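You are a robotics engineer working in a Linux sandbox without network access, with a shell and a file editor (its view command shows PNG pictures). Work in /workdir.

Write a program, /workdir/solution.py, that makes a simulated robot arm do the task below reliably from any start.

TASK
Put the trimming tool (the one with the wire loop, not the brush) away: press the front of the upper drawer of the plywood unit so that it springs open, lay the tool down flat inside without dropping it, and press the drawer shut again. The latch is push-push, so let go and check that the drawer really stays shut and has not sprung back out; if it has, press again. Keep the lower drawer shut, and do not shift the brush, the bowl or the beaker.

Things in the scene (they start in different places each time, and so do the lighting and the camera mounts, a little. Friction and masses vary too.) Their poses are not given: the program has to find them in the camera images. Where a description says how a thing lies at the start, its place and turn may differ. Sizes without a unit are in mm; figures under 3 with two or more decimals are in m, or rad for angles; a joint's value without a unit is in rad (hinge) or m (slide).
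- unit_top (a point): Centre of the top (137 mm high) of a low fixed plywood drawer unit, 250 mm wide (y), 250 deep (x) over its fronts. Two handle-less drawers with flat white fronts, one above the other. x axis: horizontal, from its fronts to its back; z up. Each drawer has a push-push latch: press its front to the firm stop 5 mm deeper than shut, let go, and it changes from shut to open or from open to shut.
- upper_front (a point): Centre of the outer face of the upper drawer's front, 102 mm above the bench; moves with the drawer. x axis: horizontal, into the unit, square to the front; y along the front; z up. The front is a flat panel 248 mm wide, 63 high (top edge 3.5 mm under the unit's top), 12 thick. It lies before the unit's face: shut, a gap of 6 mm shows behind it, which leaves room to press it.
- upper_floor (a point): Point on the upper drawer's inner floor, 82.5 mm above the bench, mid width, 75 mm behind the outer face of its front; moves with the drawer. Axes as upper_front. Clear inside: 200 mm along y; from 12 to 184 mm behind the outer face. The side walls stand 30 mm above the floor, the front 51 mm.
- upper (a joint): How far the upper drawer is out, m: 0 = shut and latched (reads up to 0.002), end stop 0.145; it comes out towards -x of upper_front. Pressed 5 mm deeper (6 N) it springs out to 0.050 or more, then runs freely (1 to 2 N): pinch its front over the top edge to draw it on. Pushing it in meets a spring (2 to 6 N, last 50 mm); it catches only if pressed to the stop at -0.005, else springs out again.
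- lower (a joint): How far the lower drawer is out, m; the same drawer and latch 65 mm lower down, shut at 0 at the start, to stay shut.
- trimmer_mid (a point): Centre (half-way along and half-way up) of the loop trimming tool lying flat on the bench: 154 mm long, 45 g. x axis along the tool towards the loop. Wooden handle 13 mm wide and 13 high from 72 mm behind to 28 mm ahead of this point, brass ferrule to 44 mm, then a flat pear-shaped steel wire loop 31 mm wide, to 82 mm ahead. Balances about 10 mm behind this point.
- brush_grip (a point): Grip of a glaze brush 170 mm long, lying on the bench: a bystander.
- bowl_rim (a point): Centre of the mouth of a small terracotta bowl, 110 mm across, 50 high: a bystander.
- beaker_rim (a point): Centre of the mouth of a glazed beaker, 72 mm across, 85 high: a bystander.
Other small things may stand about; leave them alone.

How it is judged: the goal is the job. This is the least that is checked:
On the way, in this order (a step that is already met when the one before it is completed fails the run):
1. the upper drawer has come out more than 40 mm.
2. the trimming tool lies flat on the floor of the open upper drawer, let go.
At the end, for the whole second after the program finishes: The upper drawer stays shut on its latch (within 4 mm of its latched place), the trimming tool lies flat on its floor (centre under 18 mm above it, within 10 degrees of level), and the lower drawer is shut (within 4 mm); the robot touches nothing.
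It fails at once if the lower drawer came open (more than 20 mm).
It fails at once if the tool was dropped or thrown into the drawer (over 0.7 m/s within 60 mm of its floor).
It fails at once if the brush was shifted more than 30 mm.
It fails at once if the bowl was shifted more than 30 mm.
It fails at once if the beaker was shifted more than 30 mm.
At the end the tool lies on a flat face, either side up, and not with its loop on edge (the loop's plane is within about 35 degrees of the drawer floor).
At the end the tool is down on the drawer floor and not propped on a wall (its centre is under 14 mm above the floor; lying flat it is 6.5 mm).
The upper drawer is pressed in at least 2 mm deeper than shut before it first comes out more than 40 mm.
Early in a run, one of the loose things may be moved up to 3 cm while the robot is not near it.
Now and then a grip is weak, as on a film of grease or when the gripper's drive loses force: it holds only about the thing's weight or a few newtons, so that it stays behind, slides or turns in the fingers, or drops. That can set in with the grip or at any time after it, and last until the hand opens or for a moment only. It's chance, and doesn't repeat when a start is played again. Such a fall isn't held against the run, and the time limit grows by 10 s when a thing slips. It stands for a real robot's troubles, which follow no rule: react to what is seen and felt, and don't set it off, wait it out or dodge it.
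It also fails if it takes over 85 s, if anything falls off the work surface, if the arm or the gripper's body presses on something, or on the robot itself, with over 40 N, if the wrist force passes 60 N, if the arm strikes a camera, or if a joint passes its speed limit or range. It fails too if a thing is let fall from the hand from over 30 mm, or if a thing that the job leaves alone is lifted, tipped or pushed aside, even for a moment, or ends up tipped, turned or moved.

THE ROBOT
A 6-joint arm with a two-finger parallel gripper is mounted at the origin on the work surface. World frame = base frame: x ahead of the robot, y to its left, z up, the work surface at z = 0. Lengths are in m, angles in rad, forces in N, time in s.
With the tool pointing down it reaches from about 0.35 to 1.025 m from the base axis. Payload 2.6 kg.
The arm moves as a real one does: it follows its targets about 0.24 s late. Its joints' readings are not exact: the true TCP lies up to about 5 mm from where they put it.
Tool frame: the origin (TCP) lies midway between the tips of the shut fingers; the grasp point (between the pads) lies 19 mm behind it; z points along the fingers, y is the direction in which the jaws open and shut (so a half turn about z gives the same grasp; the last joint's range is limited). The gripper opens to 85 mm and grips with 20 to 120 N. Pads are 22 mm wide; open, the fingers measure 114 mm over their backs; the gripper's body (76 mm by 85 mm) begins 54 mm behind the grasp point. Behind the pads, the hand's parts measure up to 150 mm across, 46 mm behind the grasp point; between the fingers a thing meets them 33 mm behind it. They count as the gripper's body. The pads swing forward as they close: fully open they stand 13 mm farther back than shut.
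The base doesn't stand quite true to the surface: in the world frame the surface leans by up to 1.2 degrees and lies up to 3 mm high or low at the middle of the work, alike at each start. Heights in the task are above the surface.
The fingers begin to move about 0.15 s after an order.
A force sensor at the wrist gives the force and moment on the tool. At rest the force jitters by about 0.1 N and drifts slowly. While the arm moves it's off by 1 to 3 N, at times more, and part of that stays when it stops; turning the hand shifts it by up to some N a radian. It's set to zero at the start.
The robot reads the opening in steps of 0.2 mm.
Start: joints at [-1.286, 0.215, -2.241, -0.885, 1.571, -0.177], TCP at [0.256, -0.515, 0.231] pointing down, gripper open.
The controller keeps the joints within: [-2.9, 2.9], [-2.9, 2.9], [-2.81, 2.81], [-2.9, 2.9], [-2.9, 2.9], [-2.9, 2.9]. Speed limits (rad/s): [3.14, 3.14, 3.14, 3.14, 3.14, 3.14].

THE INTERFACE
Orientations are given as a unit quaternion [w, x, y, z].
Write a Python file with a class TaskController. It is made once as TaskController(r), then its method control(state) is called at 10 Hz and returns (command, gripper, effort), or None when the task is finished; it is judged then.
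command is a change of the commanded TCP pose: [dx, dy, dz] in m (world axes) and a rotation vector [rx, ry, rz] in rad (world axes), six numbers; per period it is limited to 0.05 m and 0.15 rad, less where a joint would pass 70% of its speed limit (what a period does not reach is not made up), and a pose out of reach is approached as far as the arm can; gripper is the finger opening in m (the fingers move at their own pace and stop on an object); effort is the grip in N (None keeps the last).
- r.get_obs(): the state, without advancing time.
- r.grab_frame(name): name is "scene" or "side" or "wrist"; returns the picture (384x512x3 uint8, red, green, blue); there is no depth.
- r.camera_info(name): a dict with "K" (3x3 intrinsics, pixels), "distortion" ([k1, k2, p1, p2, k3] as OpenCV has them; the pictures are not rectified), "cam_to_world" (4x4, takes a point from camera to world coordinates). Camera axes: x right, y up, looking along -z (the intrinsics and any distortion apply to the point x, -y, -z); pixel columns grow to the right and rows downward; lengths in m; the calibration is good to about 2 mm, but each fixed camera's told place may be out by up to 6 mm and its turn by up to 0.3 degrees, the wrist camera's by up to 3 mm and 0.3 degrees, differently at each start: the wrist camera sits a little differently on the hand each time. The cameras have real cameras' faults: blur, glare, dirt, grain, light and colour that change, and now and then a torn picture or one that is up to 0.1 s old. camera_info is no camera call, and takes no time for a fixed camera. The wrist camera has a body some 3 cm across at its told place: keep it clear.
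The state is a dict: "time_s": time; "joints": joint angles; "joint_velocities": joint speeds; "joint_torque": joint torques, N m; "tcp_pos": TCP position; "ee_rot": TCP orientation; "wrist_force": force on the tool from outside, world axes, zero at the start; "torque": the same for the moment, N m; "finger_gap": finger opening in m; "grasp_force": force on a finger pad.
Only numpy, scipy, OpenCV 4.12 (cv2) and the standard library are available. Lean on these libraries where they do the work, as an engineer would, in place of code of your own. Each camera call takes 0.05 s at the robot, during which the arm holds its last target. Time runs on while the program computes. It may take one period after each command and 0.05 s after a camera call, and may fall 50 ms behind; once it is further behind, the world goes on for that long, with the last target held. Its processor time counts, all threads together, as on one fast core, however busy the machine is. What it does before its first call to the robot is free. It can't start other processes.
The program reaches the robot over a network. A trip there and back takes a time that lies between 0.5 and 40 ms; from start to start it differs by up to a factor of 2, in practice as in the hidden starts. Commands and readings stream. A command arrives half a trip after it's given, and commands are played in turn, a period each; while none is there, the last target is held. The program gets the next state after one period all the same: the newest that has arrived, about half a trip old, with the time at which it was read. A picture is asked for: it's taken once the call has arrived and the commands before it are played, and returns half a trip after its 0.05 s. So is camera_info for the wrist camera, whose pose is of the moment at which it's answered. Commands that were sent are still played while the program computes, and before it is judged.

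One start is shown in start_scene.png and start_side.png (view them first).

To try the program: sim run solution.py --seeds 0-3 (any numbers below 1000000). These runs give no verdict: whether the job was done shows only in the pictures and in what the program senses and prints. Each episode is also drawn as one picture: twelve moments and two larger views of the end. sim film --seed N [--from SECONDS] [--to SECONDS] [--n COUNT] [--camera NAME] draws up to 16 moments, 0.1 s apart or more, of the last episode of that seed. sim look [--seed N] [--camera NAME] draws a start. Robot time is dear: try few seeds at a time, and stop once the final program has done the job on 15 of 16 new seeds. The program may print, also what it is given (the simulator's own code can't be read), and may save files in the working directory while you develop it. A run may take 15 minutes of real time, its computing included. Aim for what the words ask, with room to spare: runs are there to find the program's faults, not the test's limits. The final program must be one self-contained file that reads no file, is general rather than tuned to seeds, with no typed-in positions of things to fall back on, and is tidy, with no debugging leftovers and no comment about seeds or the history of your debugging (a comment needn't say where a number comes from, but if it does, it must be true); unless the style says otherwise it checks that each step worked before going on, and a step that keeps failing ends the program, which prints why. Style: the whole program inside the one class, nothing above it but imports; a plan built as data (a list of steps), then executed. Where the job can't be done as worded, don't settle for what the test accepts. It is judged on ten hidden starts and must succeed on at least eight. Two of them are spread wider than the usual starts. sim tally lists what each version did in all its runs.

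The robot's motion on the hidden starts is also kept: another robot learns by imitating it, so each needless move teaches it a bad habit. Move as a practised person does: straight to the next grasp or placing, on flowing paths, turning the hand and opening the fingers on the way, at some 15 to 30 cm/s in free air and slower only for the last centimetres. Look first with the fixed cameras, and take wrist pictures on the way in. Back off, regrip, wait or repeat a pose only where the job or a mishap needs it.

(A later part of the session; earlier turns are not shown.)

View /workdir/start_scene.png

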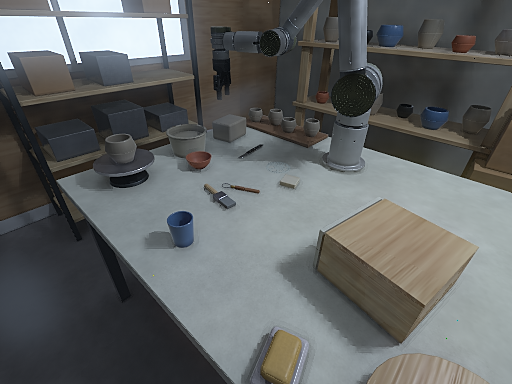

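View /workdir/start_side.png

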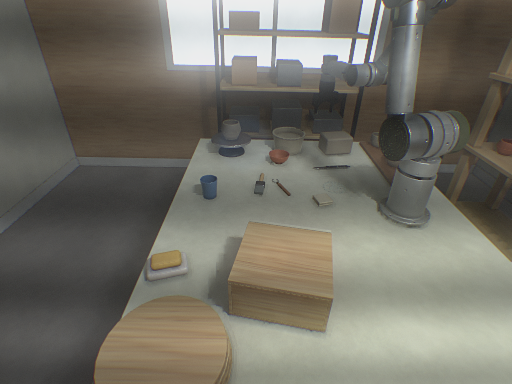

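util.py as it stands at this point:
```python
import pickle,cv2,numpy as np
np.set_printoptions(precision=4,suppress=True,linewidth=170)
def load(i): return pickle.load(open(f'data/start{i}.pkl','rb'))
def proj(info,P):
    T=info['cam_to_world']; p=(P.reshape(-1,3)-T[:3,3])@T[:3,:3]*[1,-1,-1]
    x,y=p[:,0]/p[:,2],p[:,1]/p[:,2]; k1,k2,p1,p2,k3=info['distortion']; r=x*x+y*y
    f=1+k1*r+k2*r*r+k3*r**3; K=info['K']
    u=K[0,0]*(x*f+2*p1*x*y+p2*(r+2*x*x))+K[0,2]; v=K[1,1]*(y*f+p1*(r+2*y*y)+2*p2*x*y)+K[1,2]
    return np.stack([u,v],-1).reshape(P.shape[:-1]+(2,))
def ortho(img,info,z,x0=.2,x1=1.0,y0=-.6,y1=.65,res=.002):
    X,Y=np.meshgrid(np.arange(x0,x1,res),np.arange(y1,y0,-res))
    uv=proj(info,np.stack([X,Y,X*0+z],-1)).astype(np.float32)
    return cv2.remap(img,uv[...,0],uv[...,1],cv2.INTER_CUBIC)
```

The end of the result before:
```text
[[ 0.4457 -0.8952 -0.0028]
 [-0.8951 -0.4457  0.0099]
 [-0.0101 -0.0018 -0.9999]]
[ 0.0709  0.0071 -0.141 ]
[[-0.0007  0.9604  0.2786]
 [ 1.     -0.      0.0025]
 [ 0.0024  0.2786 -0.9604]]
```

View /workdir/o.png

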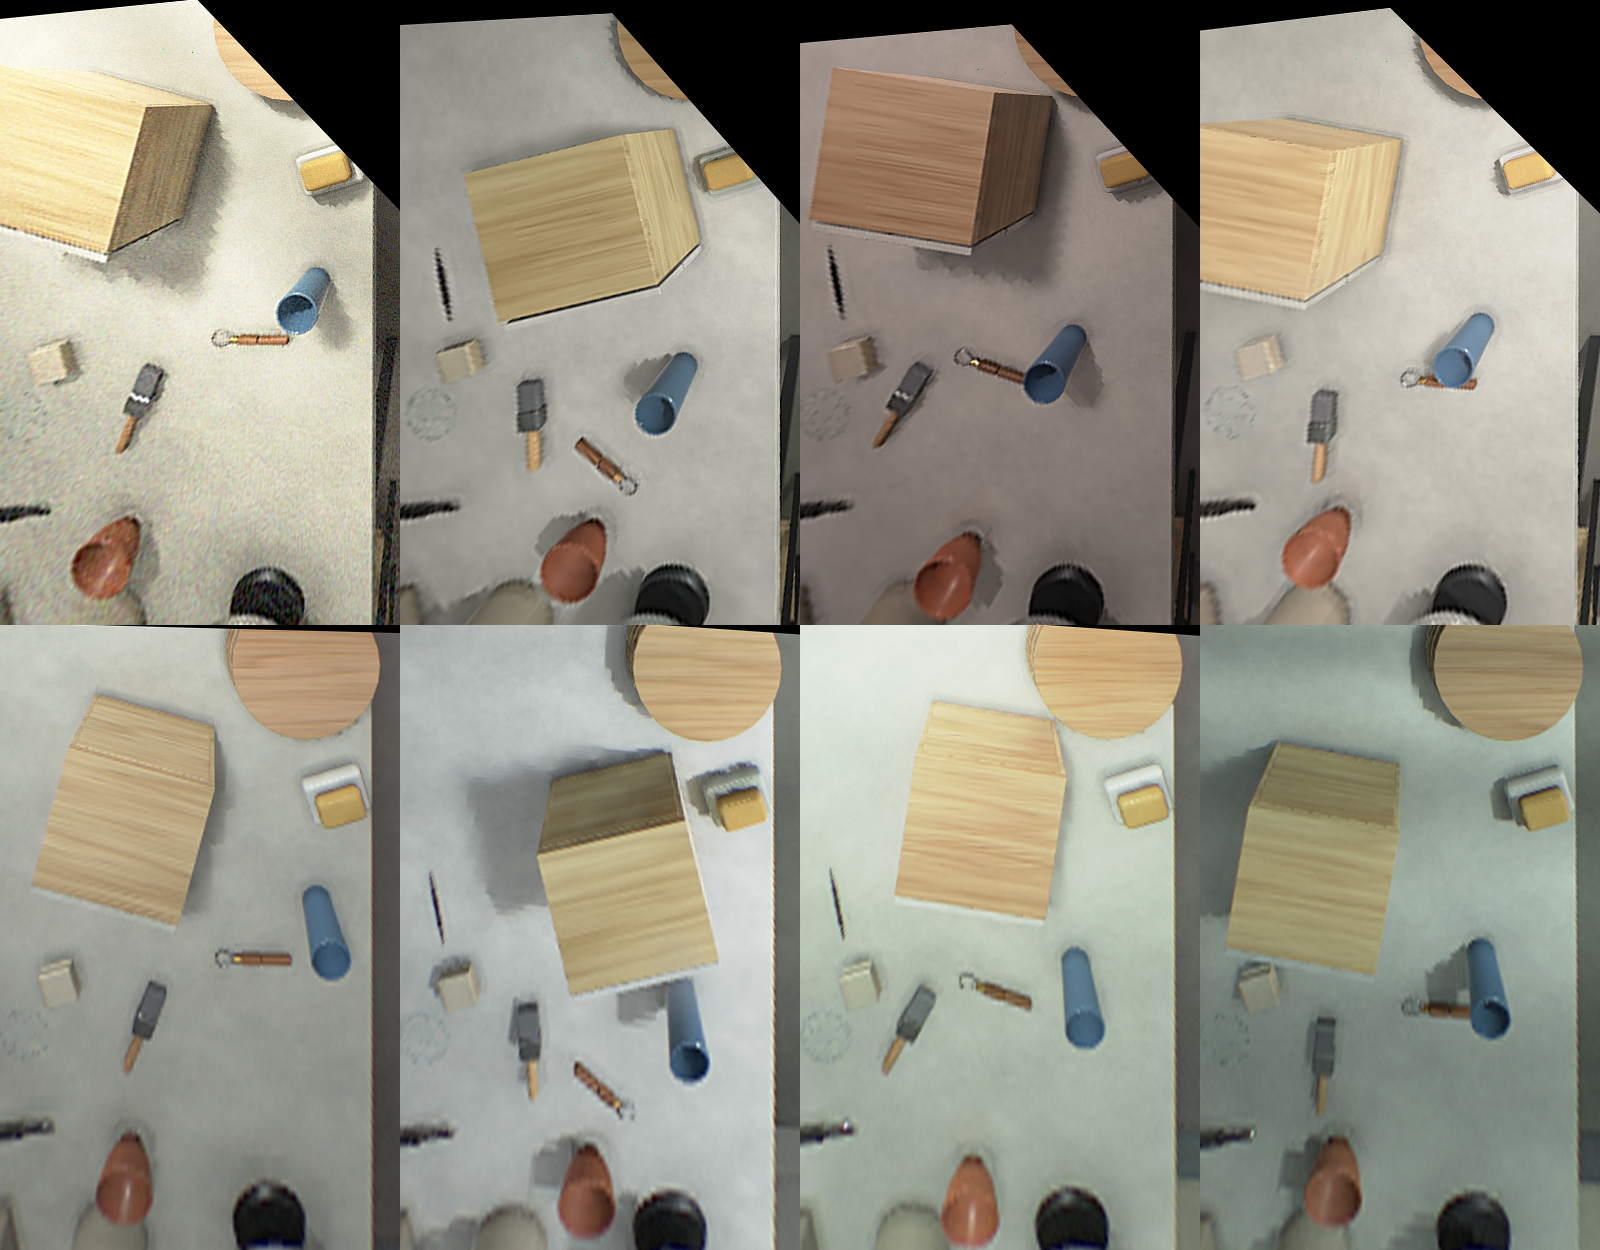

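```bash
cd /workdir; cat > p1.py <<'E'
from util import *
import time
from scipy.optimize import least_squares
from scipy.ndimage import map_coordinates
def feats(img,s=1.0):
    L=np.log(cv2.GaussianBlur(img.astype(np.float32),(0,0),s)+12)
    return L[...,0]-L[...,2], L.mean(2)
def samp(a,info,P):
    uv=proj(info,P).astype(np.float32)
    return cv2.remap(a,uv[...,0],uv[...,1],cv2.INTER_LINEAR,borderMode=cv2.BORDER_REPLICATE)
def corners(p):
    c,s=np.cos(p[2]),np.sin(p[2])
    return np.array([[p[0]+c*a-s*b,p[1]+s*a+c*b,z+p[3]] for z in (0,.137) for a,b in ((.018,-.125),(.25,-.125),(.25,.125),(.018,.125))])
def coarse(views):
    X,Y=np.meshgrid(np.arange(.2,.95,.004),np.arange(-.5,.7,.004))
    h=np.full(X.shape,9.)
    for c,info in views:
        b=np.median(samp(c,info,np.stack([X,Y,X*0],-1)))
        for z in (.005,.07,.132): h=np.minimum(h,samp(c,info,np.stack([X,Y,X*0+z],-1))-b)
    m=(h>0.5*np.percentile(h,97)).astype(np.uint8)
    m=cv2.morphologyEx(m,cv2.MORPH_OPEN,cv2.getStructuringElement(cv2.MORPH_ELLIPSE,(9,9)))
    n,l,st,_=cv2.connectedComponentsWithStats(m); k=1+st[1:,4].argmax()
    (x,y),(w,hh),a=cv2.minAreaRect(np.c_[X[l==k],Y[l==k]].astype(np.float32))
    a=np.radians((a-45)%90+45)
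    print('  coarse',round(w,3),round(hh,3),np.percentile(h,97).round(2),end=' ')
    return np.array([x-.134*np.cos(a),y-.134*np.sin(a),a,0])
def refine(views,p):
    for rng in (14,7,4):
        obs=[]
        for c,info in views:
            uv=proj(info,corners(p)); idx=cv2.convexHull(uv.astype(np.float32),returnPoints=False).ravel()
            t=np.linspace(.08,.92,16)[:,None]
            W=np.vstack([np.eye(8)[i]*(1-t)+np.eye(8)[j]*t for i,j in zip(idx,np.roll(idx,-1))])
            e=np.repeat(uv[np.roll(idx,-1)]-uv[idx],16,0); n=e[:,::-1]*[1,-1]/np.linalg.norm(e,axis=1)[:,None]
            q=proj(info,W@corners(p)); s=np.arange(-rng,rng+.1,.25)
            def at(o):
                g=q[:,None]+(s+o)[None,:,None]*n[:,None]; return map_coordinates(c,[g[...,1],g[...,0]],order=1,mode='nearest')
            d=at(-1.5)-at(1.5); ok=(d.max(1)>.08)&(q[:,0]>2)&(q[:,0]<509)&(q[:,1]>2)&(q[:,1]<381)
            obs.append((info,W[ok],n[ok],(q+s[d.argmax(1)][:,None]*n)[ok]))
        f=lambda p:np.concatenate([((proj(i,W@corners(p))-q)*n).sum(1) for i,W,n,q in obs])
        r=least_squares(f,p,loss='soft_l1',f_scale=.7); p=r.x
    return p,np.mean(abs(r.fun)<2)
if __name__=='__main__':
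  ims=[]
  for i in range(20):
    d=load(i); t=time.time()
    v=[(feats(d[c][0])[0],d[c+'_i']) for c in ('scene','side')]
    p0=coarse(v);p,q=refine(v,p0)
    print(i,p0,p,round(q,2),round(time.time()-t,3),refine(v[:1],p)[0]-p)
    im=cv2.resize(d['scene'][0],None,fx=2,fy=2); uv=proj(d['scene_i'],corners(p))*2+.5
    for a in uv: cv2.circle(im,tuple(a.round().astype(int)),2,(255,0,0),-1)
    ims.append(im[300:720,450:1024])
  cv2.imwrite('o.png',np.vstack([np.hstack(ims[3*j:3*j+3]) for j in range(3)])[...,::-1])
E
python3 p1.py
```

View /workdir/o.png

```text
  coarse 0.23 0.25 0.18 0 [0.4412 0.2351 1.3045 0.    ] [ 0.4388  0.2329  1.296  -0.0017] 0.87 0.06 [-0.0027 -0.0003  0.0055  0.0006]
  coarse 0.244 0.233 0.31 1 [0.6798 0.1208 1.8158 0.    ] [ 0.6793  0.1203  1.8107 -0.0043] 0.96 0.045 [0.0018 0.0006 0.0035 0.0008]
  coarse 0.234 0.249 0.3 2 [0.4808 0.1913 1.3473 0.    ] [ 0.4783  0.1895  1.3417 -0.0049] 0.92 0.037 [-0.0084 -0.0005  0.0018 -0.0048]
  coarse 0.246 0.232 0.29 3 [0.5637 0.1427 1.6108 0.    ] [ 0.5614  0.1395  1.6113 -0.0059] 0.99 0.036 [-0.0085 -0.0027 -0.004  -0.0079]
  coarse 0.233 0.248 0.31 4 [0.4968 0.2029 1.344  0.    ] [ 0.4948  0.2032  1.3349 -0.0005] 0.96 0.034 [-0.0041 -0.0002  0.0021 -0.0011]
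  coarse 0.228 0.251 0.28 5 [0.479  0.2679 1.4537 0.    ] [ 0.4781  0.2655  1.4549 -0.0057] 1.0 0.036 [ 0.0011 -0.0002  0.0004  0.0022]
  coarse 0.23 0.244 0.28 6 [0.4838 0.2504 1.492  0.    ] [ 0.481   0.2486  1.4993 -0.0065] 0.99 0.036 [ 0.0023 -0.0002  0.0024  0.0022]
  coarse 0.233 0.246 0.3 7 [0.5445 0.2283 1.4204 0.    ] [ 0.5452  0.2308  1.4151 -0.0007] 0.91 0.036 [-0.008  -0.0003 -0.0045 -0.0039]
  coarse 0.238 0.233 0.2 8 [0.5426 0.2576 1.7127 0.    ] [ 0.5391  0.2574  1.7283 -0.004 ] 0.85 0.035 [ 0.0026  0.0011 -0.0013 -0.0022]
  coarse 0.246 0.223 0.26 9 [0.5095 0.1563 1.7234 0.    ] [ 0.5074  0.151   1.718  -0.0057] 0.89 0.036 [-0.0053 -0.0012  0.0002  0.0015]
  coarse 0.231 0.248 0.26 10 [0.4863 0.0953 1.3734 0.    ] [ 0.4833  0.0909  1.3697 -0.0069] 0.99 0.047 [-0.0016 -0.0003 -0.0013 -0.0008]
  coarse 0.234 0.248 0.28 11 [0.4105 0.1589 1.3135 0.    ] [ 0.4103  0.1581  1.3075 -0.0034] 0.92 0.038 [-0.0119 -0.0014 -0.0005 -0.0065]
  coarse 0.231 0.245 0.3 12 [0.4351 0.1478 1.3909 0.    ] [ 0.4302  0.146   1.3947 -0.0045] 0.98 0.045 [-0.0078 -0.0015 -0.0116 -0.0083]
  coarse 0.229 0.249 0.32 13 [0.5023 0.2354 1.44   0.    ] [ 0.5003  0.2346  1.4429 -0.0026] 0.89 0.049 [-0.0154 -0.0028 -0.014  -0.0136]
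  coarse 0.248 0.233 0.28 14 [0.5683 0.2472 1.753  0.    ] [ 0.5686  0.2485  1.7635 -0.0026] 0.85 0.041 [-0.0023  0.0004  0.002  -0.0029]
  coarse 0.226 0.24 0.31 15 [0.4808 0.2652 1.3258 0.    ] [ 0.4741  0.2649  1.3203 -0.0097] 0.96 0.047 [-0.0115 -0.0056  0.0075 -0.0104]
  coarse 0.223 0.243 0.33 16 [0.5711 0.0915 1.4743 0.    ] [ 0.567   0.0908  1.4879 -0.0051] 0.88 0.04 [-0.0049 -0.0014 -0.0076 -0.0073]
  coarse 0.231 0.249 0.26 17 [0.5908 0.1033 1.4877 0.    ] [ 0.5906  0.1038  1.4948 -0.0037] 0.93 0.038 [ 0.0003  0.0002 -0.0016 -0.0019]
  coarse 0.233 0.24 0.14 18 [0.4363 0.2761 1.344  0.    ] [ 0.428   0.273   1.3377 -0.0104] 0.99 0.052 [ 0.0003 -0.0001 -0.0029 -0.0008]
  coarse 0.23 0.247 0.23 19 [0.4345 0.3092 1.3322 0.    ] [ 0.4368  0.3064  1.3431 -0.0039] 0.78 0.054 [-0.0224 -0.0017 -0.0096 -0.0092]
```

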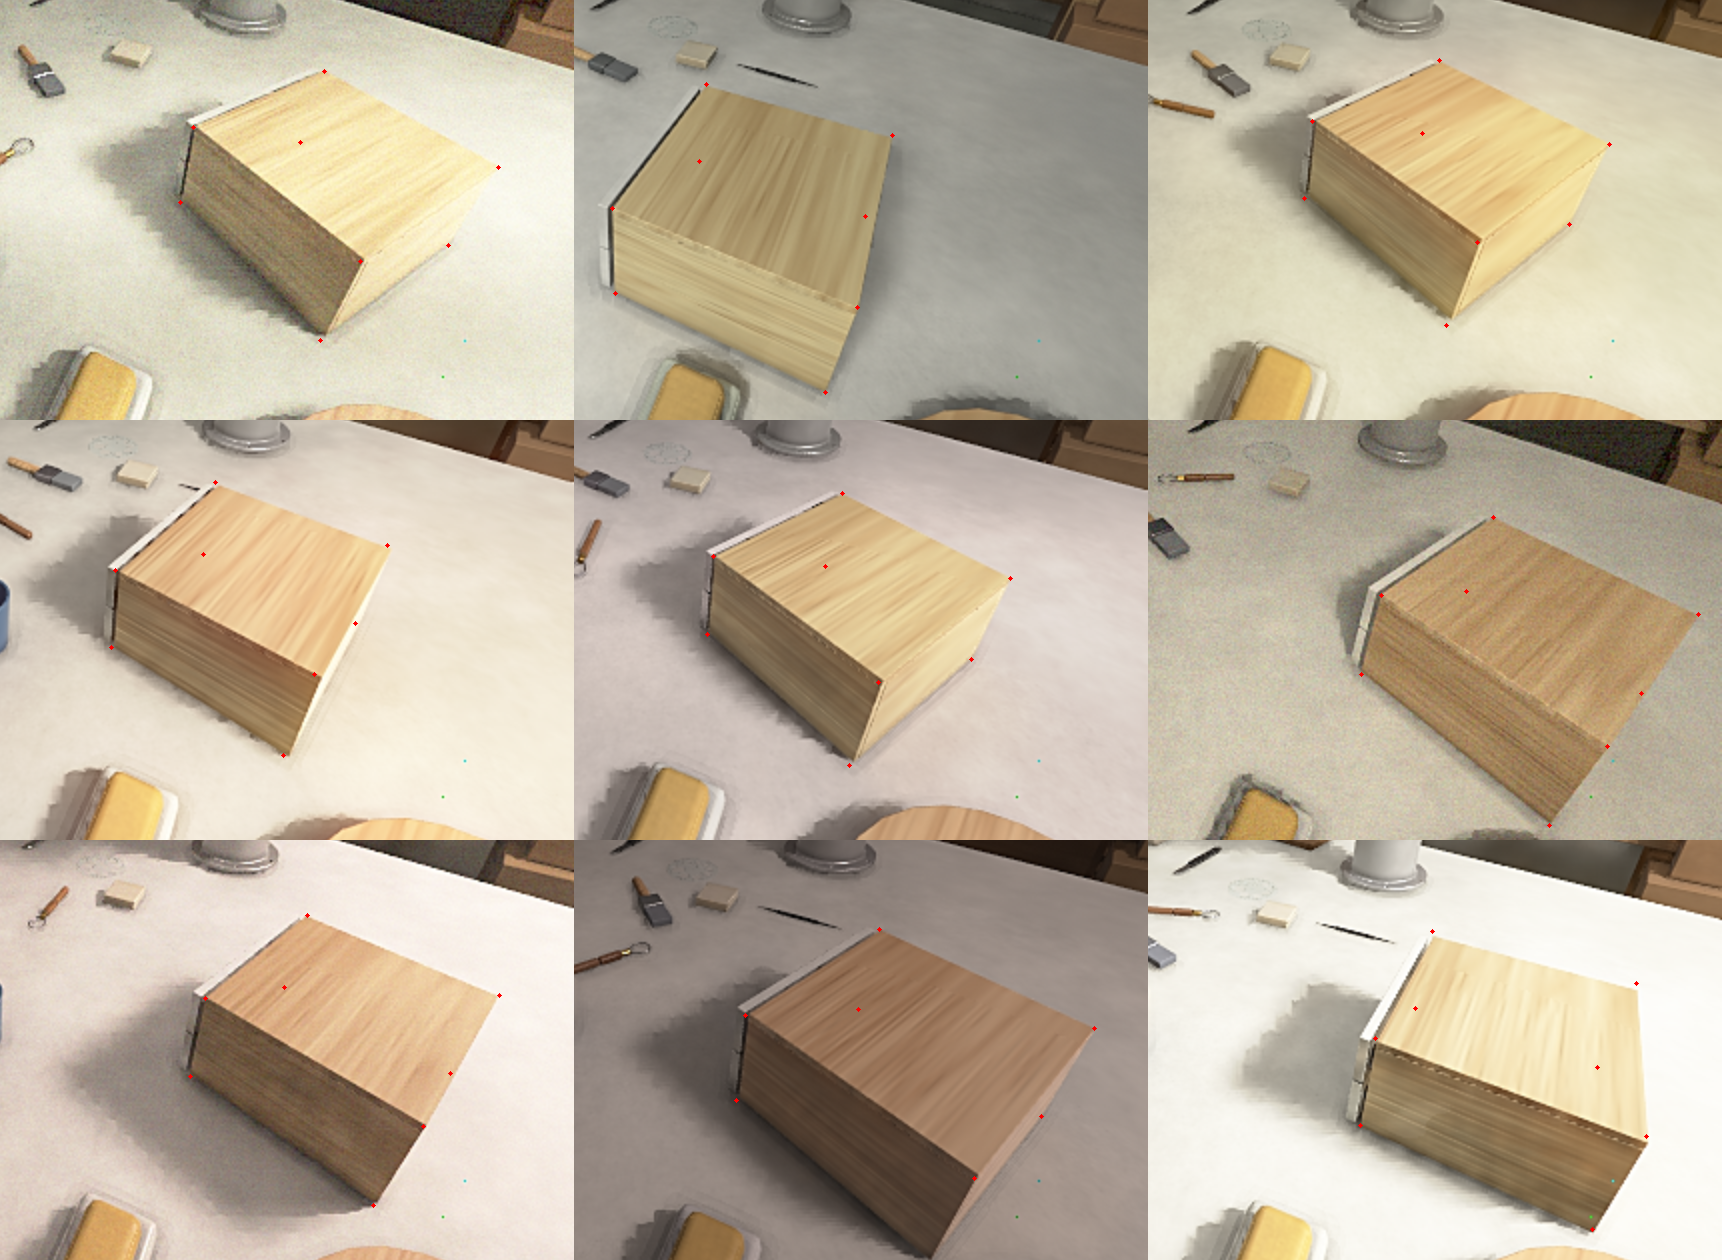

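```bash
cd /workdir; (sed -n '3,/^if __name__/p' p1.py | sed '$d' | sed "/print('  coarse/d"; sed -n '/^def proj/,/^def ortho/p' util.py | sed '$d'; cat <<'E'
import numpy as np,cv2,pickle
from scipy.spatial.transform import Rotation as Rot
class TaskController:
    def __init__(s,r): s.r=r; s.g=None; s.log=[]; s.pics=[]; s.grip=.085
    def control(s,st):
        s.st=st
        if s.g is None:
            s.p=st['tcp_pos'].copy(); s.R=Rot.from_quat(st['ee_rot'],scalar_first=True); s.g=s.run()
        try: p,R=next(s.g)
        except StopIteration:
            pickle.dump((s.log,s.pics,s.u),open(f'/workdir/data/probe_{s.u[0]:.2f}.pkl','wb')); return None
        c=np.r_[p-s.p,(R*s.R.inv()).as_rotvec()]; s.p,s.R=p,R
        s.log.append((st,p,R.as_matrix()))
        return c,s.grip,30
    def snap(s,n,cams=('wrist',)):
        for c in cams:
            a=s.r.camera_info(c); t0=s.r.get_obs()['time_s']; im=s.r.grab_frame(c); t1=s.r.get_obs()['time_s']; b=s.r.camera_info(c); s.pics.append((n,c,im,a,b,t0,t1,s.r.get_obs()['time_s']))
    def go(s,p,yaw,T,snaps=()):
        p0,R0=s.p,s.R; R1=Rot.from_euler('z',yaw)*Rot.from_euler('x',np.pi); v=(R1*R0.inv()).as_rotvec(); n=int(T*10)
        for i in range(1,n+1):
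            u=.5-.5*np.cos(np.pi*i/n); yield p0+(p-p0)*u, Rot.from_rotvec(v*u)*R0
            if i in snaps: s.snap(f'mv{i}')
    def wait(s,n):
        for i in range(n): yield s.p,s.R
    def run(s):
        v=[(feats(s.r.grab_frame(c))[0],s.r.camera_info(c)) for c in ('scene','side')]
        u,q=refine(v,coarse(v)); s.u=u
        ex=np.array([np.cos(u[2]),np.sin(u[2]),0]); o=np.array([u[0],u[1],u[3]]); Z=np.array([0,0,1.]); yaw=u[2]-np.pi/2
        s.grip=0
        yield from s.go(o-.04*ex+.112*Z,yaw,4,(15,22,28))
        yield from s.wait(8); s.snap('pre',('wrist','scene','side'))
        f0=s.st['wrist_force'].copy()
        for i in range(70):
            if -(s.st['wrist_force']-f0)@ex>12: break
            yield s.p+.001*ex,s.R
        yield from s.wait(8); s.snap('pressed')
        yield from s.go(s.p-.075*ex,yaw,1.0)
        yield from s.go(s.p+.05*Z+.015*ex,yaw,.6)
        s.grip=.045
        yield from s.wait(8); s.snap('out',('wrist','scene','side'))
        yield from s.go(np.array([.58,-.18,.12]),yaw,2)
        yield from s.wait(8); s.snap('tools')
E
) > probe2.py; sim run probe2.py --seeds 0-1; python3 - <<'E'
from util import *
import glob
from scipy.spatial.transform import Rotation as Rot
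for f in sorted(glob.glob('data/probe_*')):
    log,pics,u=pickle.load(open(f,'rb')); ex=np.array([np.cos(u[2]),np.sin(u[2]),0]);o=np.r_[u[:2],0]
    print(f,u)
    for st,p,R in log:
      if 'probe_0.44' in f or 6.5<st['time_s']<12:
        print(f"{st['time_s']:.2f} cmd {(p-o)@ex*1e3:.1f} meas {(st['tcp_pos']-o)@ex*1e3:.1f} err",((st['tcp_pos']-p)*1e3).round(1),'F',round(-st['wrist_force']@ex,1),st['wrist_force'][2].round(1),round(st['finger_gap']*1e3,1),(Rot.from_quat(st['ee_rot'],scalar_first=True)*Rot.from_matrix(R).inv()).as_rotvec().round(3))
    for p in pics: print(p[0],p[1],p[5:],p[4]['cam_to_world'][:3,3]-p[3]['cam_to_world'][:3,3])
    ims=[p[2] for p in pics]+[pics[0][2]*0]
    cv2.imwrite(f[5:-4]+'.png',np.vstack([np.hstack(ims[3*j:3*j+3]) for j in range(4)])[...,::-1])
E
```

```text
seed 0: ran (18.07 s)
  peaks (forces smoothed over 0.04 s; joint_speed as a share of its limit): {'wrist_N': 35.71, 'joint_speed': 0.22}
seed 1: ran (18.34 s)
  peaks (forces smoothed over 0.04 s; joint_speed as a share of its limit): {'wrist_N': 20.42, 'joint_speed': 0.18}
seed 0 drawn, picture: /workdir/pics/film_26_0.png
seed 1 drawn, picture: /workdir/pics/film_26_1.png
2 run
data/probe_0.44.pkl [ 0.4388  0.2329  1.2961 -0.0017]
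0.00 cmd -764.5 meas -765.7 err [-0.3 -1.1  0.2] F 0.0 0.0 85.4 [ 0.     0.    -0.001]
0.27 cmd -761.2 meas -765.6 err [-1.1 -4.3  0.7] F 0.2 -0.0 85.4 [ 0.     0.    -0.005]
0.37 cmd -755.6 meas -765.7 err [-2.4 -9.7  1.6] F 0.2 -0.1 84.8 [ 0.     0.    -0.012]
0.47 cmd -747.9 meas -765.7 err [ -4.2 -17.3   3.3] F 0.2 -0.4 72.0 [-0.   -0.   -0.02]
0.57 cmd -738.0 meas -766.2 err [ -6.  -27.6   7.1] F 0.6 -0.0 57.9 [-0.007 -0.002 -0.031]
0.67 cmd -726.1 meas -762.3 err [ -7.5 -35.5   8.9] F 0.2 0.1 42.7 [-0.008 -0.002 -0.041]
0.77 cmd -712.2 meas -755.7 err [ -9.1 -42.6  10. ] F 0.5 0.5 26.9 [-0.008 -0.002 -0.048]
0.87 cmd -696.4 meas -747.3 err [-10.5 -50.   11.4] F 0.7 -0.3 10.9 [-0.009 -0.003 -0.056]
0.97 cmd -678.7 meas -736.8 err [-11.9 -57.   12.6] F 0.7 -0.5 0.2 [-0.009 -0.003 -0.064]
1.07 cmd -659.4 meas -724.4 err [-13.4 -63.7  13.9] F -0.2 -0.0 0.0 [-0.009 -0.003 -0.071]
1.17 cmd -638.5 meas -710.0 err [-14.8 -70.2  15. ] F 0.3 -0.3 0.0 [-0.009 -0.003 -0.078]
1.27 cmd -616.1 meas -693.8 err [-16.1 -76.2  16.1] F 0.2 -0.1 0.0 [-0.009 -0.003 -0.086]
1.37 cmd -592.4 meas -676.0 err [-17.4 -81.9  17.2] F -0.7 -0.5 0.0 [-0.01  -0.004 -0.092]
1.47 cmd -567.6 meas -656.4 err [-18.4 -87.1  18.2] F 0.2 -0.2 0.0 [-0.01  -0.004 -0.097]
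1.57 cmd -541.7 meas -635.3 err [-19.4 -91.8  19.1] F 0.3 -0.1 0.0 [-0.01  -0.004 -0.099]
1.67 cmd -515.0 meas -612.9 err [-20.2 -96.   19.9] F 0.4 -0.0 0.0 [-0.01  -0.005 -0.103]
1.94 cmd -487.5 meas -557.8 err [-14.1 -69.   15.4] F -1.0 -0.4 0.0 [-0.01  -0.005 -0.073]
2.04 cmd -459.6 meas -548.1 err [-17.9 -87.   18.6] F 0.9 0.0 0.0 [-0.011 -0.006 -0.095]
2.14 cmd -431.3 meas -530.8 err [-20.6 -97.6  19.9] F 0.3 -0.1 0.0 [-0.01  -0.006 -0.109]
2.24 cmd -402.8 meas -508.3 err [ -21.7 -103.5   20.8] F 0.7 0.2 0.0 [-0.009 -0.006 -0.116]
2.34 cmd -374.4 meas -482.9 err [ -22.  -106.6   21.3] F -0.4 -0.4 0.0 [-0.009 -0.007 -0.12 ]
2.44 cmd -346.1 meas -456.2 err [ -21.5 -108.4   23.3] F -0.4 -0.7 0.0 [-0.012 -0.011 -0.121]
2.54 cmd -318.1 meas -428.5 err [ -20.6 -108.9   24.4] F 0.6 -0.1 0.0 [-0.013 -0.013 -0.121]
2.82 cmd -290.7 meas -364.9 err [ -9.1 -74.5  20.8] F -0.9 -0.2 0.0 [-0.009 -0.011 -0.078]
2.92 cmd -264.0 meas -352.8 err [-11.5 -89.1  24.3] F 0.7 -0.1 0.0 [-0.009 -0.012 -0.096]
3.02 cmd -238.1 meas -334.9 err [-11.9 -97.2  26.5] F 1.9 0.7 0.0 [-0.008 -0.012 -0.106]
3.12 cmd -213.3 meas -312.2 err [-11.3 -99.6  27.3] F 0.3 -0.3 0.0 [-0.007 -0.012 -0.108]
3.22 cmd -189.6 meas -287.1 err [-11.4 -98.1  26.7] F 1.0 0.5 0.0 [-0.005 -0.01  -0.107]
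3.32 cmd -167.2 meas -261.5 err [-12.8 -94.4  25. ] F 0.9 -0.5 0.0 [-0.003 -0.005 -0.103]
3.59 cmd -146.3 meas -205.6 err [ -5.4 -60.2  19. ] F -0.8 -0.4 0.0 [-0.001 -0.003 -0.062]
3.69 cmd -126.9 meas -195.4 err [ -7.3 -69.   20.6] F 1.1 0.0 0.0 [-0.002 -0.004 -0.074]
3.79 cmd -109.3 meas -181.1 err [ -7.8 -72.4  21. ] F 1.0 0.1 0.0 [-0.001 -0.004 -0.078]
3.89 cmd -93.5 meas -163.7 err [ -7.3 -70.9  20.7] F 0.2 -0.5 0.0 [-0.001 -0.003 -0.077]
3.99 cmd -79.5 meas -145.3 err [ -6.2 -66.6  19.8] F -0.3 0.4 0.0 [-0.    -0.003 -0.071]
4.09 cmd -67.6 meas -127.4 err [ -4.9 -60.7  18.8] F 0.3 -0.0 0.0 [-0.    -0.003 -0.064]
4.19 cmd -57.8 meas -110.4 err [ -2.9 -53.9  18. ] F 0.6 -0.1 0.0 [ 0.    -0.004 -0.056]
4.29 cmd -50.0 meas -95.1 err [ -0.6 -46.6  17.5] F 0.1 -0.1 0.0 [ 0.    -0.007 -0.047]
4.39 cmd -44.5 meas -81.6 err [  1.7 -39.   16.6] F -0.3 0.1 0.0 [-0.    -0.009 -0.039]
4.49 cmd -41.1 meas -70.5 err [  3.  -31.4  14.2] F -0.2 -0.3 0.0 [-0.002 -0.006 -0.03 ]
4.59 cmd -40.0 meas -61.3 err [  4.6 -23.5  12.1] F 0.0 -0.5 0.0 [-0.003 -0.004 -0.02 ]
4.69 cmd -40.0 meas -54.2 err [  6.1 -16.5  10.5] F 0.4 0.0 0.0 [-0.003 -0.003 -0.012]
4.79 cmd -40.0 meas -49.3 err [  7.2 -11.6   9.5] F 0.2 -0.4 0.0 [-0.004 -0.002 -0.007]
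4.89 cmd -40.0 meas -46.4 err [ 7.8 -8.8  8.9] F 0.1 -0.2 0.0 [-0.004 -0.002 -0.003]
4.99 cmd -40.0 meas -45.0 err [ 8.1 -7.4  8.6] F 0.2 -0.2 0.0 [-0.004 -0.002 -0.002]
5.09 cmd -40.0 meas -44.3 err [ 8.3 -6.8  8.5] F 0.3 -0.2 0.0 [-0.004 -0.002 -0.001]
5.19 cmd -40.0 meas -44.0 err [ 8.3 -6.5  8.4] F 0.6 -0.1 0.0 [-0.004 -0.002 -0.001]
5.29 cmd -40.0 meas -43.8 err [ 8.4 -6.3  8.4] F 0.5 0.0 0.0 [-0.004 -0.002 -0.001]
5.39 cmd -40.0 meas -43.7 err [ 8.4 -6.2  8.4] F 0.4 -0.1 0.0 [-0.004 -0.002 -0.   ]
5.49 cmd -39.0 meas -43.7 err [ 8.1 -7.1  8.4] F 0.4 0.0 0.0 [-0.004 -0.002 -0.   ]
5.95 cmd -38.0 meas -43.6 err [ 7.8 -8.   8.3] F 0.4 -0.1 0.0 [-0.004 -0.002 -0.   ]
6.05 cmd -37.0 meas -43.5 err [ 7.6 -8.9  8.3] F 0.5 -0.1 0.0 [-0.004 -0.002 -0.   ]
6.15 cmd -36.0 meas -43.0 err [ 7.5 -9.3  8.3] F 0.3 -0.2 0.0 [-0.004 -0.002 -0.   ]
6.25 cmd -35.0 meas -42.2 err [ 7.4 -9.5  8.3] F 0.4 -0.2 0.0 [-0.004 -0.002 -0.   ]
6.35 cmd -34.0 meas -41.3 err [ 7.4 -9.6  8.3] F 0.2 0.0 0.0 [-0.004 -0.002 -0.   ]
6.45 cmd -33.0 meas -40.3 err [ 7.4 -9.7  8.3] F 0.2 -0.1 0.0 [-0.004 -0.002 -0.   ]
6.55 cmd -32.0 meas -39.3 err [ 7.4 -9.7  8.3] F 0.5 -0.1 0.0 [-0.004 -0.002 -0.   ]
6.65 cmd -31.0 meas -38.3 err [ 7.4 -9.7  8.3] F 0.3 -0.2 0.0 [-0.004 -0.002 -0.   ]
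6.75 cmd -30.0 meas -37.3 err [ 7.4 -9.7  8.3] F 0.1 -0.0 0.0 [-0.004 -0.002 -0.   ]
6.85 cmd -29.0 meas -36.4 err [ 7.4 -9.7  8.3] F 0.2 -0.1 0.0 [-0.004 -0.002 -0.   ]
6.95 cmd -28.0 meas -35.4 err [ 7.4 -9.7  8.3] F 0.2 0.1 0.0 [-0.004 -0.002 -0.   ]
7.05 cmd -27.0 meas -34.4 err [ 7.4 -9.7  8.3] F 0.5 -0.1 0.0 [-0.004 -0.002 -0.   ]
7.15 cmd -26.0 meas -33.4 err [ 7.3 -9.7  8.3] F 0.1 0.1 0.0 [-0.004 -0.002 -0.   ]
7.25 cmd -25.0 meas -32.3 err [ 7.4 -9.7  8.3] F 0.1 -0.4 0.0 [-0.004 -0.002 -0.   ]
7.35 cmd -24.0 meas -31.4 err [ 7.3 -9.7  8.3] F 0.2 -0.0 0.0 [-0.004 -0.002 -0.   ]
7.45 cmd -23.0 meas -30.3 err [ 7.4 -9.7  8.3] F 0.3 -0.2 0.0 [-0.004 -0.002 -0.   ]
7.55 cmd -22.0 meas -29.4 err [ 7.3 -9.7  8.3] F 0.1 -0.1 0.0 [-0.004 -0.002 -0.   ]
7.65 cmd -21.0 meas -28.3 err [ 7.4 -9.7  8.3] F 0.2 -0.2 0.0 [-0.004 -0.002 -0.   ]
7.75 cmd -20.0 meas -27.4 err [ 7.4 -9.7  8.3] F 0.1 -0.2 0.0 [-0.004 -0.002 -0.   ]
7.85 cmd -19.0 meas -26.4 err [ 7.3 -9.7  8.3] F 0.1 -0.1 0.0 [-0.004 -0.002 -0.   ]
7.95 cmd -18.0 meas -25.4 err [ 7.4 -9.7  8.3] F 0.2 -0.1 0.0 [-0.004 -0.002 -0.   ]
8.05 cmd -17.0 meas -24.4 err [ 7.3 -9.7  8.3] F -0.0 -0.2 0.0 [-0.004 -0.002 -0.   ]
8.15 cmd -16.0 meas -23.3 err [ 7.3 -9.7  8.3] F 0.2 -0.0 0.0 [-0.004 -0.002 -0.   ]
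8.25 cmd -15.0 meas -22.3 err [ 7.4 -9.7  8.3] F 0.5 0.1 0.0 [-0.004 -0.002 -0.   ]
8.35 cmd -14.0 meas -21.4 err [ 7.3 -9.7  8.3] F 0.6 0.3 0.0 [-0.004 -0.002 -0.   ]
8.45 cmd -13.0 meas -20.4 err [ 7.4 -9.7  8.3] F 0.3 0.2 0.0 [-0.004 -0.002 -0.   ]
8.55 cmd -12.0 meas -19.4 err [ 7.4 -9.7  8.3] F 0.2 -0.1 0.0 [-0.004 -0.002 -0.   ]
8.65 cmd -11.0 meas -18.4 err [ 7.3 -9.7  8.3] F 0.6 -0.2 0.0 [-0.004 -0.002 -0.   ]
8.75 cmd -10.0 meas -17.4 err [ 7.4 -9.7  8.3] F 0.2 -0.1 0.0 [-0.004 -0.002 -0.   ]
8.85 cmd -9.0 meas -16.3 err [ 7.4 -9.7  8.3] F 0.2 -0.2 0.0 [-0.004 -0.002 -0.   ]
8.95 cmd -8.0 meas -15.4 err [ 7.3 -9.7  8.3] F 0.5 -0.1 0.0 [-0.004 -0.002 -0.   ]
9.05 cmd -7.0 meas -14.3 err [ 7.3 -9.7  8.3] F 0.7 -0.1 0.0 [-0.004 -0.002 -0.   ]
9.15 cmd -6.0 meas -13.4 err [ 7.3 -9.7  8.3] F 0.4 -0.1 0.0 [-0.004 -0.002 -0.   ]
9.25 cmd -5.0 meas -12.7 err [  7.3 -10.    8.2] F 1.9 0.9 -0.0 [-0.005 -0.002 -0.   ]
9.35 cmd -4.0 meas -12.4 err [  7.2 -10.8   8.1] F 5.8 3.8 -0.0 [-0.007 -0.002 -0.001]
9.45 cmd -3.0 meas -11.5 err [  7.1 -10.8   8.1] F 5.9 3.9 -0.0 [-0.007 -0.002 -0.001]
9.55 cmd -2.0 meas -10.5 err [  7.1 -10.8   8.1] F 6.0 3.8 -0.0 [-0.007 -0.002 -0.001]
9.65 cmd -1.0 meas -9.5 err [  7.1 -10.8   8.1] F 6.4 4.2 -0.0 [-0.007 -0.002 -0.001]
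9.75 cmd -0.0 meas -8.6 err [  7.1 -11.    8.1] F 7.1 4.7 -0.0 [-0.008 -0.002 -0.001]
9.85 cmd 1.0 meas -7.6 err [  7.1 -11.    8.1] F 6.9 5.1 -0.0 [-0.008 -0.002 -0.001]
9.95 cmd 2.0 meas -7.1 err [  7.  -11.4   8. ] F 9.7 7.5 -0.0 [-0.009 -0.002 -0.001]
10.05 cmd 2.0 meas -6.9 err [  7.1 -11.2   8. ] F 13.9 11.3 -0.0 [-0.011 -0.002 -0.001]
10.15 cmd 2.0 meas -6.7 err [  7.2 -11.1   7.9] F 17.8 15.3 -0.0 [-0.014 -0.002 -0.001]
10.25 cmd 2.0 meas -6.6 err [  7.3 -11.    7.9] F 21.5 18.8 -0.0 [-0.016 -0.002 -0.001]
10.35 cmd 2.0 meas -6.6 err [  7.3 -11.    7.8] F 23.5 20.5 -0.0 [-0.017 -0.002 -0.002]
10.45 cmd 2.0 meas -6.6 err [  7.3 -11.    7.8] F 24.2 21.3 -0.0 [-0.018 -0.002 -0.002]
10.55 cmd 2.0 meas -6.6 err [  7.3 -11.    7.8] F 24.5 21.7 -0.0 [-0.018 -0.002 -0.002]
10.65 cmd 2.0 meas -6.6 err [  7.3 -11.    7.8] F 24.7 22.0 -0.0 [-0.018 -0.002 -0.002]
10.75 cmd 2.0 meas -6.6 err [  7.3 -11.    7.8] F 24.8 22.0 -0.0 [-0.018 -0.002 -0.002]
10.85 cmd 0.2 meas -6.6 err [ 7.8 -9.2  7.8] F 24.8 22.0 -0.0 [-0.018 -0.002 -0.002]
11.12 cmd -5.2 meas -6.5 err [ 9.3 -4.   7.8] F 24.9 22.1 -0.0 [-0.018 -0.002 -0.002]
11.22 cmd -13.5 meas -6.6 err [11.5  3.9  7.8] F 24.9 22.1 -0.0 [-0.018 -0.002 -0.002]
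11.32 cmd -23.9 meas -6.6 err [14.4 14.   7.8] F 24.8 22.1 -0.0 [-0.018 -0.002 -0.002]
11.43 cmd -35.5 meas -7.0 err [17.4 24.8  7.8] F 12.1 17.8 -0.0 [-0.013 -0.001 -0.001]
11.53 cmd -47.1 meas -11.6 err [19.7 31.4  7.1] F 4.5 7.9 -0.0 [-0.011 -0.     0.   ]
11.62 cmd -57.5 meas -19.8 err [20.3 33.5  6.1] F 2.7 5.7 -0.0 [-0.012  0.001  0.   ]
11.72 cmd -65.8 meas -29.9 err [19.6 31.8  5.6] F 1.4 1.6 -0.0 [-0.011  0.002  0.001]
11.82 cmd -71.2 meas -41.5 err [17.1 26.   5.6] F 1.9 -0.6 -0.0 [-0.01   0.004  0.001]
11.93 cmd -73.0 meas -52.1 err [14.5 17.6  6.5] F 1.3 -0.1 -0.0 [-0.007  0.002  0.001]
12.03 cmd -72.0 meas -61.4 err [12.1  7.6  4. ] F 1.3 -0.5 -0.0 [-0.006  0.001 -0.   ]
12.12 cmd -69.3 meas -68.3 err [ 9.8 -1.8 -4.5] F 0.6 -0.1 0.0 [-0.005 -0.001 -0.001]
12.22 cmd -65.5 meas -72.6 err [  7.5  -9.5 -16.7] F 0.5 -0.5 0.0 [-0.005 -0.    -0.001]
12.32 cmd -61.8 meas -73.5 err [  7.5 -14.3 -25.3] F -0.1 0.2 0.0 [-0.004 -0.006 -0.001]
12.43 cmd -59.0 meas -74.6 err [  3.7 -17.2 -30.3] F 0.2 -1.2 0.0 [-0.005  0.001 -0.001]
12.53 cmd -58.0 meas -73.5 err [  3.9 -17.2 -24.8] F -0.1 -0.4 0.0 [-0.005  0.001  0.001]
12.62 cmd -58.0 meas -70.6 err [  5.4 -14.6 -13.8] F 0.2 -0.1 0.0 [-0.004 -0.001 -0.   ]
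12.72 cmd -58.0 meas -67.7 err [  6.6 -12.   -3.8] F 0.2 0.6 0.0 [-0.004 -0.003  0.   ]
12.82 cmd -58.0 meas -65.9 err [  7.1 -10.2   2.7] F 0.3 0.4 0.6 [-0.004 -0.004 -0.   ]
12.93 cmd -58.0 meas -64.5 err [ 7.4 -8.9  5.6] F 0.5 0.0 14.5 [-0.004 -0.003 -0.001]
13.03 cmd -58.0 meas -63.4 err [ 7.7 -7.8  6.8] F 0.5 0.0 29.5 [-0.004 -0.002 -0.001]
13.12 cmd -58.0 meas -62.7 err [ 7.8 -7.1  7.3] F 0.2 0.2 44.0 [-0.004 -0.001 -0.   ]
13.22 cmd -58.0 meas -62.2 err [ 7.9 -6.6  7.6] F 0.4 -0.1 44.9 [-0.004 -0.001 -0.   ]
13.32 cmd -58.0 meas -61.9 err [ 8.  -6.3  7.8] F 0.5 -0.2 44.9 [-0.004 -0.001  0.   ]
13.43 cmd -59.9 meas -61.7 err [ 7.2 -4.   8.3] F 0.3 -0.0 44.9 [-0.004 -0.001  0.   ]
13.88 cmd -65.4 meas -61.6 err [4.5 2.7 9.3] F 0.3 -0.1 44.9 [-0.004 -0.002  0.   ]
13.97 cmd -74.4 meas -61.6 err [-0.2 13.4 10.5] F 0.4 -0.0 44.9 [-0.004 -0.002  0.   ]
14.07 cmd -86.8 meas -61.9 err [-6.5 27.6 12.2] F -0.4 0.1 44.9 [-0.004 -0.002 -0.001]
14.18 cmd -102.1 meas -65.8 err [-12.7  41.4  14.2] F -0.4 0.1 44.9 [-0.004 -0.002  0.002]
14.28 cmd -120.1 meas -72.7 err [-18.2  54.3  16.4] F 0.0 -0.0 44.9 [-0.004 -0.002  0.002]
14.38 cmd -140.2 meas -82.9 err [-22.8  66.   17.6] F 0.3 0.3 44.9 [-0.004 -0.003  0.001]
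14.47 cmd -162.0 meas -96.1 err [-27.3  76.2  18.2] F -0.2 0.0 44.9 [-0.004 -0.002  0.   ]
14.57 cmd -185.0 meas -111.7 err [-30.9  84.9  19.1] F 0.1 0.2 44.9 [-0.004 -0.002 -0.   ]
14.68 cmd -208.6 meas -129.6 err [-33.5  91.5  19.9] F -0.1 -0.3 44.9 [-0.004 -0.001 -0.   ]
14.78 cmd -232.1 meas -149.5 err [-35.1  95.7  20.3] F 0.1 0.8 44.9 [-0.004 -0.001 -0.001]
14.88 cmd -255.1 meas -170.9 err [-35.7  97.5  20.4] F 0.7 -0.8 44.9 [-0.005 -0.001 -0.001]
14.97 cmd -276.9 meas -193.3 err [-34.8  96.7  20.6] F -0.2 -0.3 44.9 [-0.004 -0.002 -0.001]
15.07 cmd -297.1 meas -216.3 err [-32.1  93.   21.3] F -0.1 0.5 44.9 [-0.005 -0.007 -0.001]
15.18 cmd -315.0 meas -239.3 err [-29.4  86.9  20.8] F -0.3 0.1 44.9 [-0.006 -0.007 -0.002]
15.28 cmd -330.4 meas -261.8 err [-26.1  78.6  19.6] F 0.2 -0.4 44.9 [-0.006 -0.007 -0.002]
15.38 cmd -342.7 meas -283.1 err [-21.9  68.2  18.2] F 0.9 0.2 44.9 [-0.006 -0.006 -0.002]
15.47 cmd -351.8 meas -302.6 err [-16.9  55.9  16.6] F 0.7 0.0 44.9 [-0.007 -0.006 -0.002]
15.57 cmd -357.3 meas -319.9 err [-11.3  42.   14.9] F 1.2 0.1 44.9 [-0.007 -0.006 -0.002]
15.68 cmd -359.1 meas -334.4 err [-5.1 27.1 12.9] F 0.5 -0.1 44.9 [-0.006 -0.005 -0.002]
15.78 cmd -359.1 meas -345.7 err [ 0.1 13.9 10.9] F 0.3 -0.3 44.9 [-0.005 -0.004 -0.002]
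15.88 cmd -359.1 meas -353.7 err [4.  4.5 9.6] F 0.4 -0.2 44.9 [-0.005 -0.003 -0.001]
15.97 cmd -359.1 meas -358.3 err [ 6.2 -0.9  8.9] F 0.2 -0.3 44.9 [-0.005 -0.002 -0.001]
16.07 cmd -359.1 meas -360.4 err [ 7.3 -3.4  8.6] F 0.3 0.0 44.9 [-0.004 -0.002 -0.   ]
16.18 cmd -359.1 meas -361.4 err [ 7.9 -4.6  8.5] F 0.2 -0.1 44.9 [-0.004 -0.002  0.   ]
16.27 cmd -359.1 meas -361.9 err [ 8.2 -5.2  8.5] F 0.2 0.0 44.9 [-0.004 -0.002  0.   ]
16.38 cmd -359.1 meas -362.2 err [ 8.3 -5.6  8.4] F 0.4 -0.0 44.9 [-0.004 -0.002  0.   ]
16.48 cmd -359.1 meas -362.4 err [ 8.3 -5.7  8.4] F 0.1 -0.1 44.9 [-0.004 -0.002  0.   ]
mv15 wrist (1.7083, 1.8, 1.8417) [ 0.0094  0.0317 -0.0051]
mv22 wrist (2.5917, 2.6833, 2.7167) [ 0.0126  0.0358 -0.0046]
mv28 wrist (3.3583, 3.45, 3.4917) [ 0.0085  0.0307 -0.0048]
pre wrist (5.5417, 5.625, 5.6667) [-0.  0. -0.]
pre scene (5.6667, 5.7583, 5.7583) [0. 0. 0.]
pre side (5.7583, 5.85, 5.85) [0. 0. 0.]
pressed wrist (10.9, 10.9833, 11.025) [ 0.  0. -0.]
out wrist (13.4667, 13.5583, 13.6) [0.0001 0.     0.0001]
out scene (13.6, 13.6833, 13.6833) [0. 0. 0.]
out side (13.6833, 13.775, 13.775) [0. 0. 0.]
tools wrist (16.6167, 16.7083, 16.75) [ 0.     -0.0001 -0.    ]
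data/probe_0.68.pkl [ 0.6792  0.1203  1.8105 -0.0043]
6.53 cmd -32.0 meas -39.9 err [ 2.5 -7.5  3.8] F -0.2 -0.0 0.0 [ 0.001 -0.01   0.001]
6.62 cmd -31.0 meas -39.1 err [ 2.6 -7.7  3.8] F -0.5 0.0 0.0 [ 0.    -0.01   0.001]
6.72 cmd -30.0 meas -38.1 err [ 2.8 -7.7  3.8] F -0.3 0.2 0.0 [ 0.001 -0.01   0.001]
6.83 cmd -29.0 meas -37.2 err [ 2.9 -7.7  3.8] F -0.6 -0.0 0.0 [ 0.001 -0.01   0.   ]
6.92 cmd -28.0 meas -36.1 err [ 2.5 -7.7  3.5] F -0.6 0.0 0.0 [ 0.001 -0.01   0.   ]
7.03 cmd -27.0 meas -34.9 err [ 1.8 -7.7  2.8] F -0.4 0.1 0.0 [ 0.001 -0.008  0.   ]
7.12 cmd -26.0 meas -33.8 err [ 1.5 -7.7  2.6] F -0.5 0.3 0.0 [ 0.001 -0.007  0.   ]
7.22 cmd -25.0 meas -32.7 err [ 1.3 -7.6  2.3] F -0.2 -0.1 0.0 [ 0.001 -0.007 -0.   ]
7.33 cmd -24.0 meas -31.8 err [ 1.4 -7.6  2.4] F -0.3 0.1 0.0 [ 0.001 -0.007 -0.   ]
7.42 cmd -23.0 meas -30.8 err [ 1.5 -7.6  2.4] F -0.4 0.1 0.0 [ 0.001 -0.008 -0.   ]
7.53 cmd -22.0 meas -29.8 err [ 1.5 -7.6  2.4] F -0.5 0.0 0.0 [ 0.001 -0.008 -0.   ]
7.62 cmd -21.0 meas -28.8 err [ 1.5 -7.6  2.3] F -0.5 -0.1 0.0 [ 0.001 -0.008 -0.   ]
7.72 cmd -20.0 meas -27.8 err [ 1.6 -7.7  2.7] F -0.3 0.1 0.0 [ 0.001 -0.009 -0.   ]
7.83 cmd -19.0 meas -26.9 err [ 1.9 -7.6  3.4] F -0.7 0.4 0.0 [ 0.001 -0.01  -0.   ]
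7.92 cmd -18.0 meas -25.9 err [ 1.9 -7.6  3.6] F -0.2 0.1 0.0 [ 0.001 -0.01  -0.   ]
8.03 cmd -17.0 meas -24.9 err [ 2.  -7.6  3.7] F -0.5 0.1 0.0 [ 0.001 -0.01  -0.   ]
8.12 cmd -16.0 meas -23.9 err [ 2.  -7.6  3.8] F -0.4 0.2 0.0 [ 0.001 -0.01  -0.   ]
8.22 cmd -15.0 meas -22.9 err [ 2.  -7.6  3.8] F -0.6 0.1 0.0 [ 0.001 -0.01  -0.   ]
8.32 cmd -14.0 meas -21.9 err [ 2.  -7.6  3.8] F -0.5 0.1 0.0 [ 0.001 -0.01  -0.   ]
8.43 cmd -13.0 meas -20.9 err [ 2.  -7.6  3.8] F -0.4 -0.0 0.0 [ 0.001 -0.01  -0.   ]
8.53 cmd -12.0 meas -19.9 err [ 2.  -7.7  3.8] F -0.6 -0.0 0.0 [ 0.001 -0.01  -0.   ]
8.62 cmd -11.0 meas -19.0 err [ 2.  -7.8  3.8] F -0.6 0.1 0.0 [ 0.   -0.01 -0.  ]
8.72 cmd -10.0 meas -18.0 err [ 2.  -7.8  3.8] F -0.5 -0.1 0.0 [ 0.   -0.01 -0.  ]
8.82 cmd -9.0 meas -17.0 err [ 2.  -7.8  3.8] F -0.4 0.1 0.0 [ 0.   -0.01 -0.  ]
8.93 cmd -8.0 meas -16.0 err [ 2.  -7.7  3.8] F -0.6 0.0 0.0 [ 0.   -0.01 -0.  ]
9.03 cmd -7.0 meas -15.0 err [ 2.  -7.7  3.8] F -0.3 -0.2 0.0 [ 0.   -0.01 -0.  ]
9.12 cmd -6.0 meas -14.0 err [ 2.  -7.7  3.8] F -0.4 0.1 0.0 [ 0.   -0.01 -0.  ]
9.22 cmd -5.0 meas -13.1 err [ 2.  -7.9  3.8] F 0.9 0.0 -0.0 [-0.   -0.01 -0.  ]
9.32 cmd -4.0 meas -13.0 err [ 2.2 -8.8  3.9] F 2.8 -0.8 -0.0 [-0.001 -0.011 -0.001]
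9.43 cmd -3.0 meas -12.9 err [ 2.4 -9.6  3.9] F 5.2 -1.9 -0.0 [-0.003 -0.011 -0.002]
9.53 cmd -2.0 meas -11.9 err [ 2.4 -9.6  3.9] F 5.0 -1.9 -0.0 [-0.003 -0.011 -0.002]
9.62 cmd -1.0 meas -10.9 err [ 2.4 -9.6  3.9] F 5.3 -1.7 -0.0 [-0.003 -0.011 -0.002]
9.72 cmd 0.0 meas -10.0 err [ 2.4 -9.7  3.9] F 5.7 -2.1 -0.0 [-0.003 -0.011 -0.002]
9.82 cmd 1.0 meas -9.3 err [  2.5 -10.    3.8] F 6.1 -2.1 -0.0 [-0.003 -0.011 -0.002]
9.93 cmd 2.0 meas -8.3 err [  2.5 -10.    3.8] F 6.0 -2.4 -0.0 [-0.003 -0.011 -0.002]
10.03 cmd 3.0 meas -7.7 err [  2.6 -10.4   3.9] F 7.3 -3.3 -0.0 [-0.004 -0.011 -0.003]
10.12 cmd 4.0 meas -7.7 err [  2.8 -11.4   3.9] F 9.3 -3.7 -0.0 [-0.006 -0.011 -0.003]
10.22 cmd 5.0 meas -7.7 err [  3.  -12.3   4. ] F 11.3 -4.6 -0.0 [-0.008 -0.012 -0.004]
10.32 cmd 5.0 meas -7.7 err [  3.  -12.3   4. ] F 13.2 -5.2 -0.0 [-0.01  -0.012 -0.005]
10.43 cmd 5.0 meas -7.7 err [  3.  -12.3   4. ] F 15.0 -5.9 -0.0 [-0.012 -0.012 -0.006]
10.53 cmd 5.0 meas -7.7 err [  2.9 -12.3   4. ] F 16.4 -6.5 -0.0 [-0.013 -0.012 -0.007]
10.62 cmd 5.0 meas -7.7 err [  2.9 -12.3   4.1] F 17.1 -6.9 -0.0 [-0.014 -0.012 -0.007]
10.72 cmd 5.0 meas -7.7 err [  2.9 -12.3   4. ] F 17.5 -7.0 -0.0 [-0.014 -0.012 -0.007]
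10.82 cmd 5.0 meas -7.6 err [  2.9 -12.3   4.1] F 17.5 -7.0 -0.0 [-0.014 -0.012 -0.007]
10.93 cmd 5.0 meas -7.7 err [  2.9 -12.3   4. ] F 17.6 -6.9 -0.0 [-0.014 -0.012 -0.007]
11.03 cmd 5.0 meas -7.7 err [  2.9 -12.3   4.1] F 17.5 -7.0 -0.0 [-0.014 -0.012 -0.007]
11.12 cmd 3.2 meas -7.7 err [  2.5 -10.5   4.1] F 17.6 -6.9 -0.0 [-0.014 -0.012 -0.008]
11.40 cmd -2.2 meas -7.6 err [ 1.2 -5.3  4.1] F 17.6 -6.9 -0.0 [-0.014 -0.012 -0.007]
11.50 cmd -10.5 meas -7.7 err [-0.8  2.7  4.1] F 17.6 -7.0 -0.0 [-0.014 -0.012 -0.008]
11.60 cmd -20.9 meas -7.6 err [-3.2 12.9  4.1] F 17.6 -6.9 -0.0 [-0.014 -0.012 -0.007]
11.70 cmd -32.5 meas -7.7 err [-6. 24.  4.] F 11.2 -6.3 -0.0 [-0.011 -0.012 -0.006]
11.80 cmd -44.1 meas -8.9 err [-8.5 34.2  4.1] F 1.6 -2.4 -0.0 [-0.006 -0.012 -0.001]
11.90 cmd -54.5 meas -16.5 err [-9.6 36.8  4.2] F 1.9 -0.4 -0.0 [-0.004 -0.012  0.001]
mv15 wrist (1.7, 1.7917, 1.825) [ 0.0205  0.0266 -0.0021]
mv22 wrist (2.575, 2.6583, 2.7) [ 0.0236  0.0332 -0.0057]
mv28 wrist (3.35, 3.4333, 3.475) [ 0.02    0.0299 -0.0038]
pre wrist (5.525, 5.6083, 5.65) [ 0.  0. -0.]
pre scene (5.65, 5.7333, 5.7333) [0. 0. 0.]
pre side (5.7333, 5.825, 5.825) [0. 0. 0.]
pressed wrist (11.175, 11.2583, 11.3) [ 0. -0.  0.]
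out wrist (13.75, 13.8333, 13.875) [0.     0.     0.0001]
out scene (13.875, 13.9583, 13.9583) [0. 0. 0.]
out side (13.9583, 14.05, 14.05) [0. 0. 0.]
tools wrist (16.9, 16.9833, 17.025) [-0.     -0.0001 -0.    ]
```

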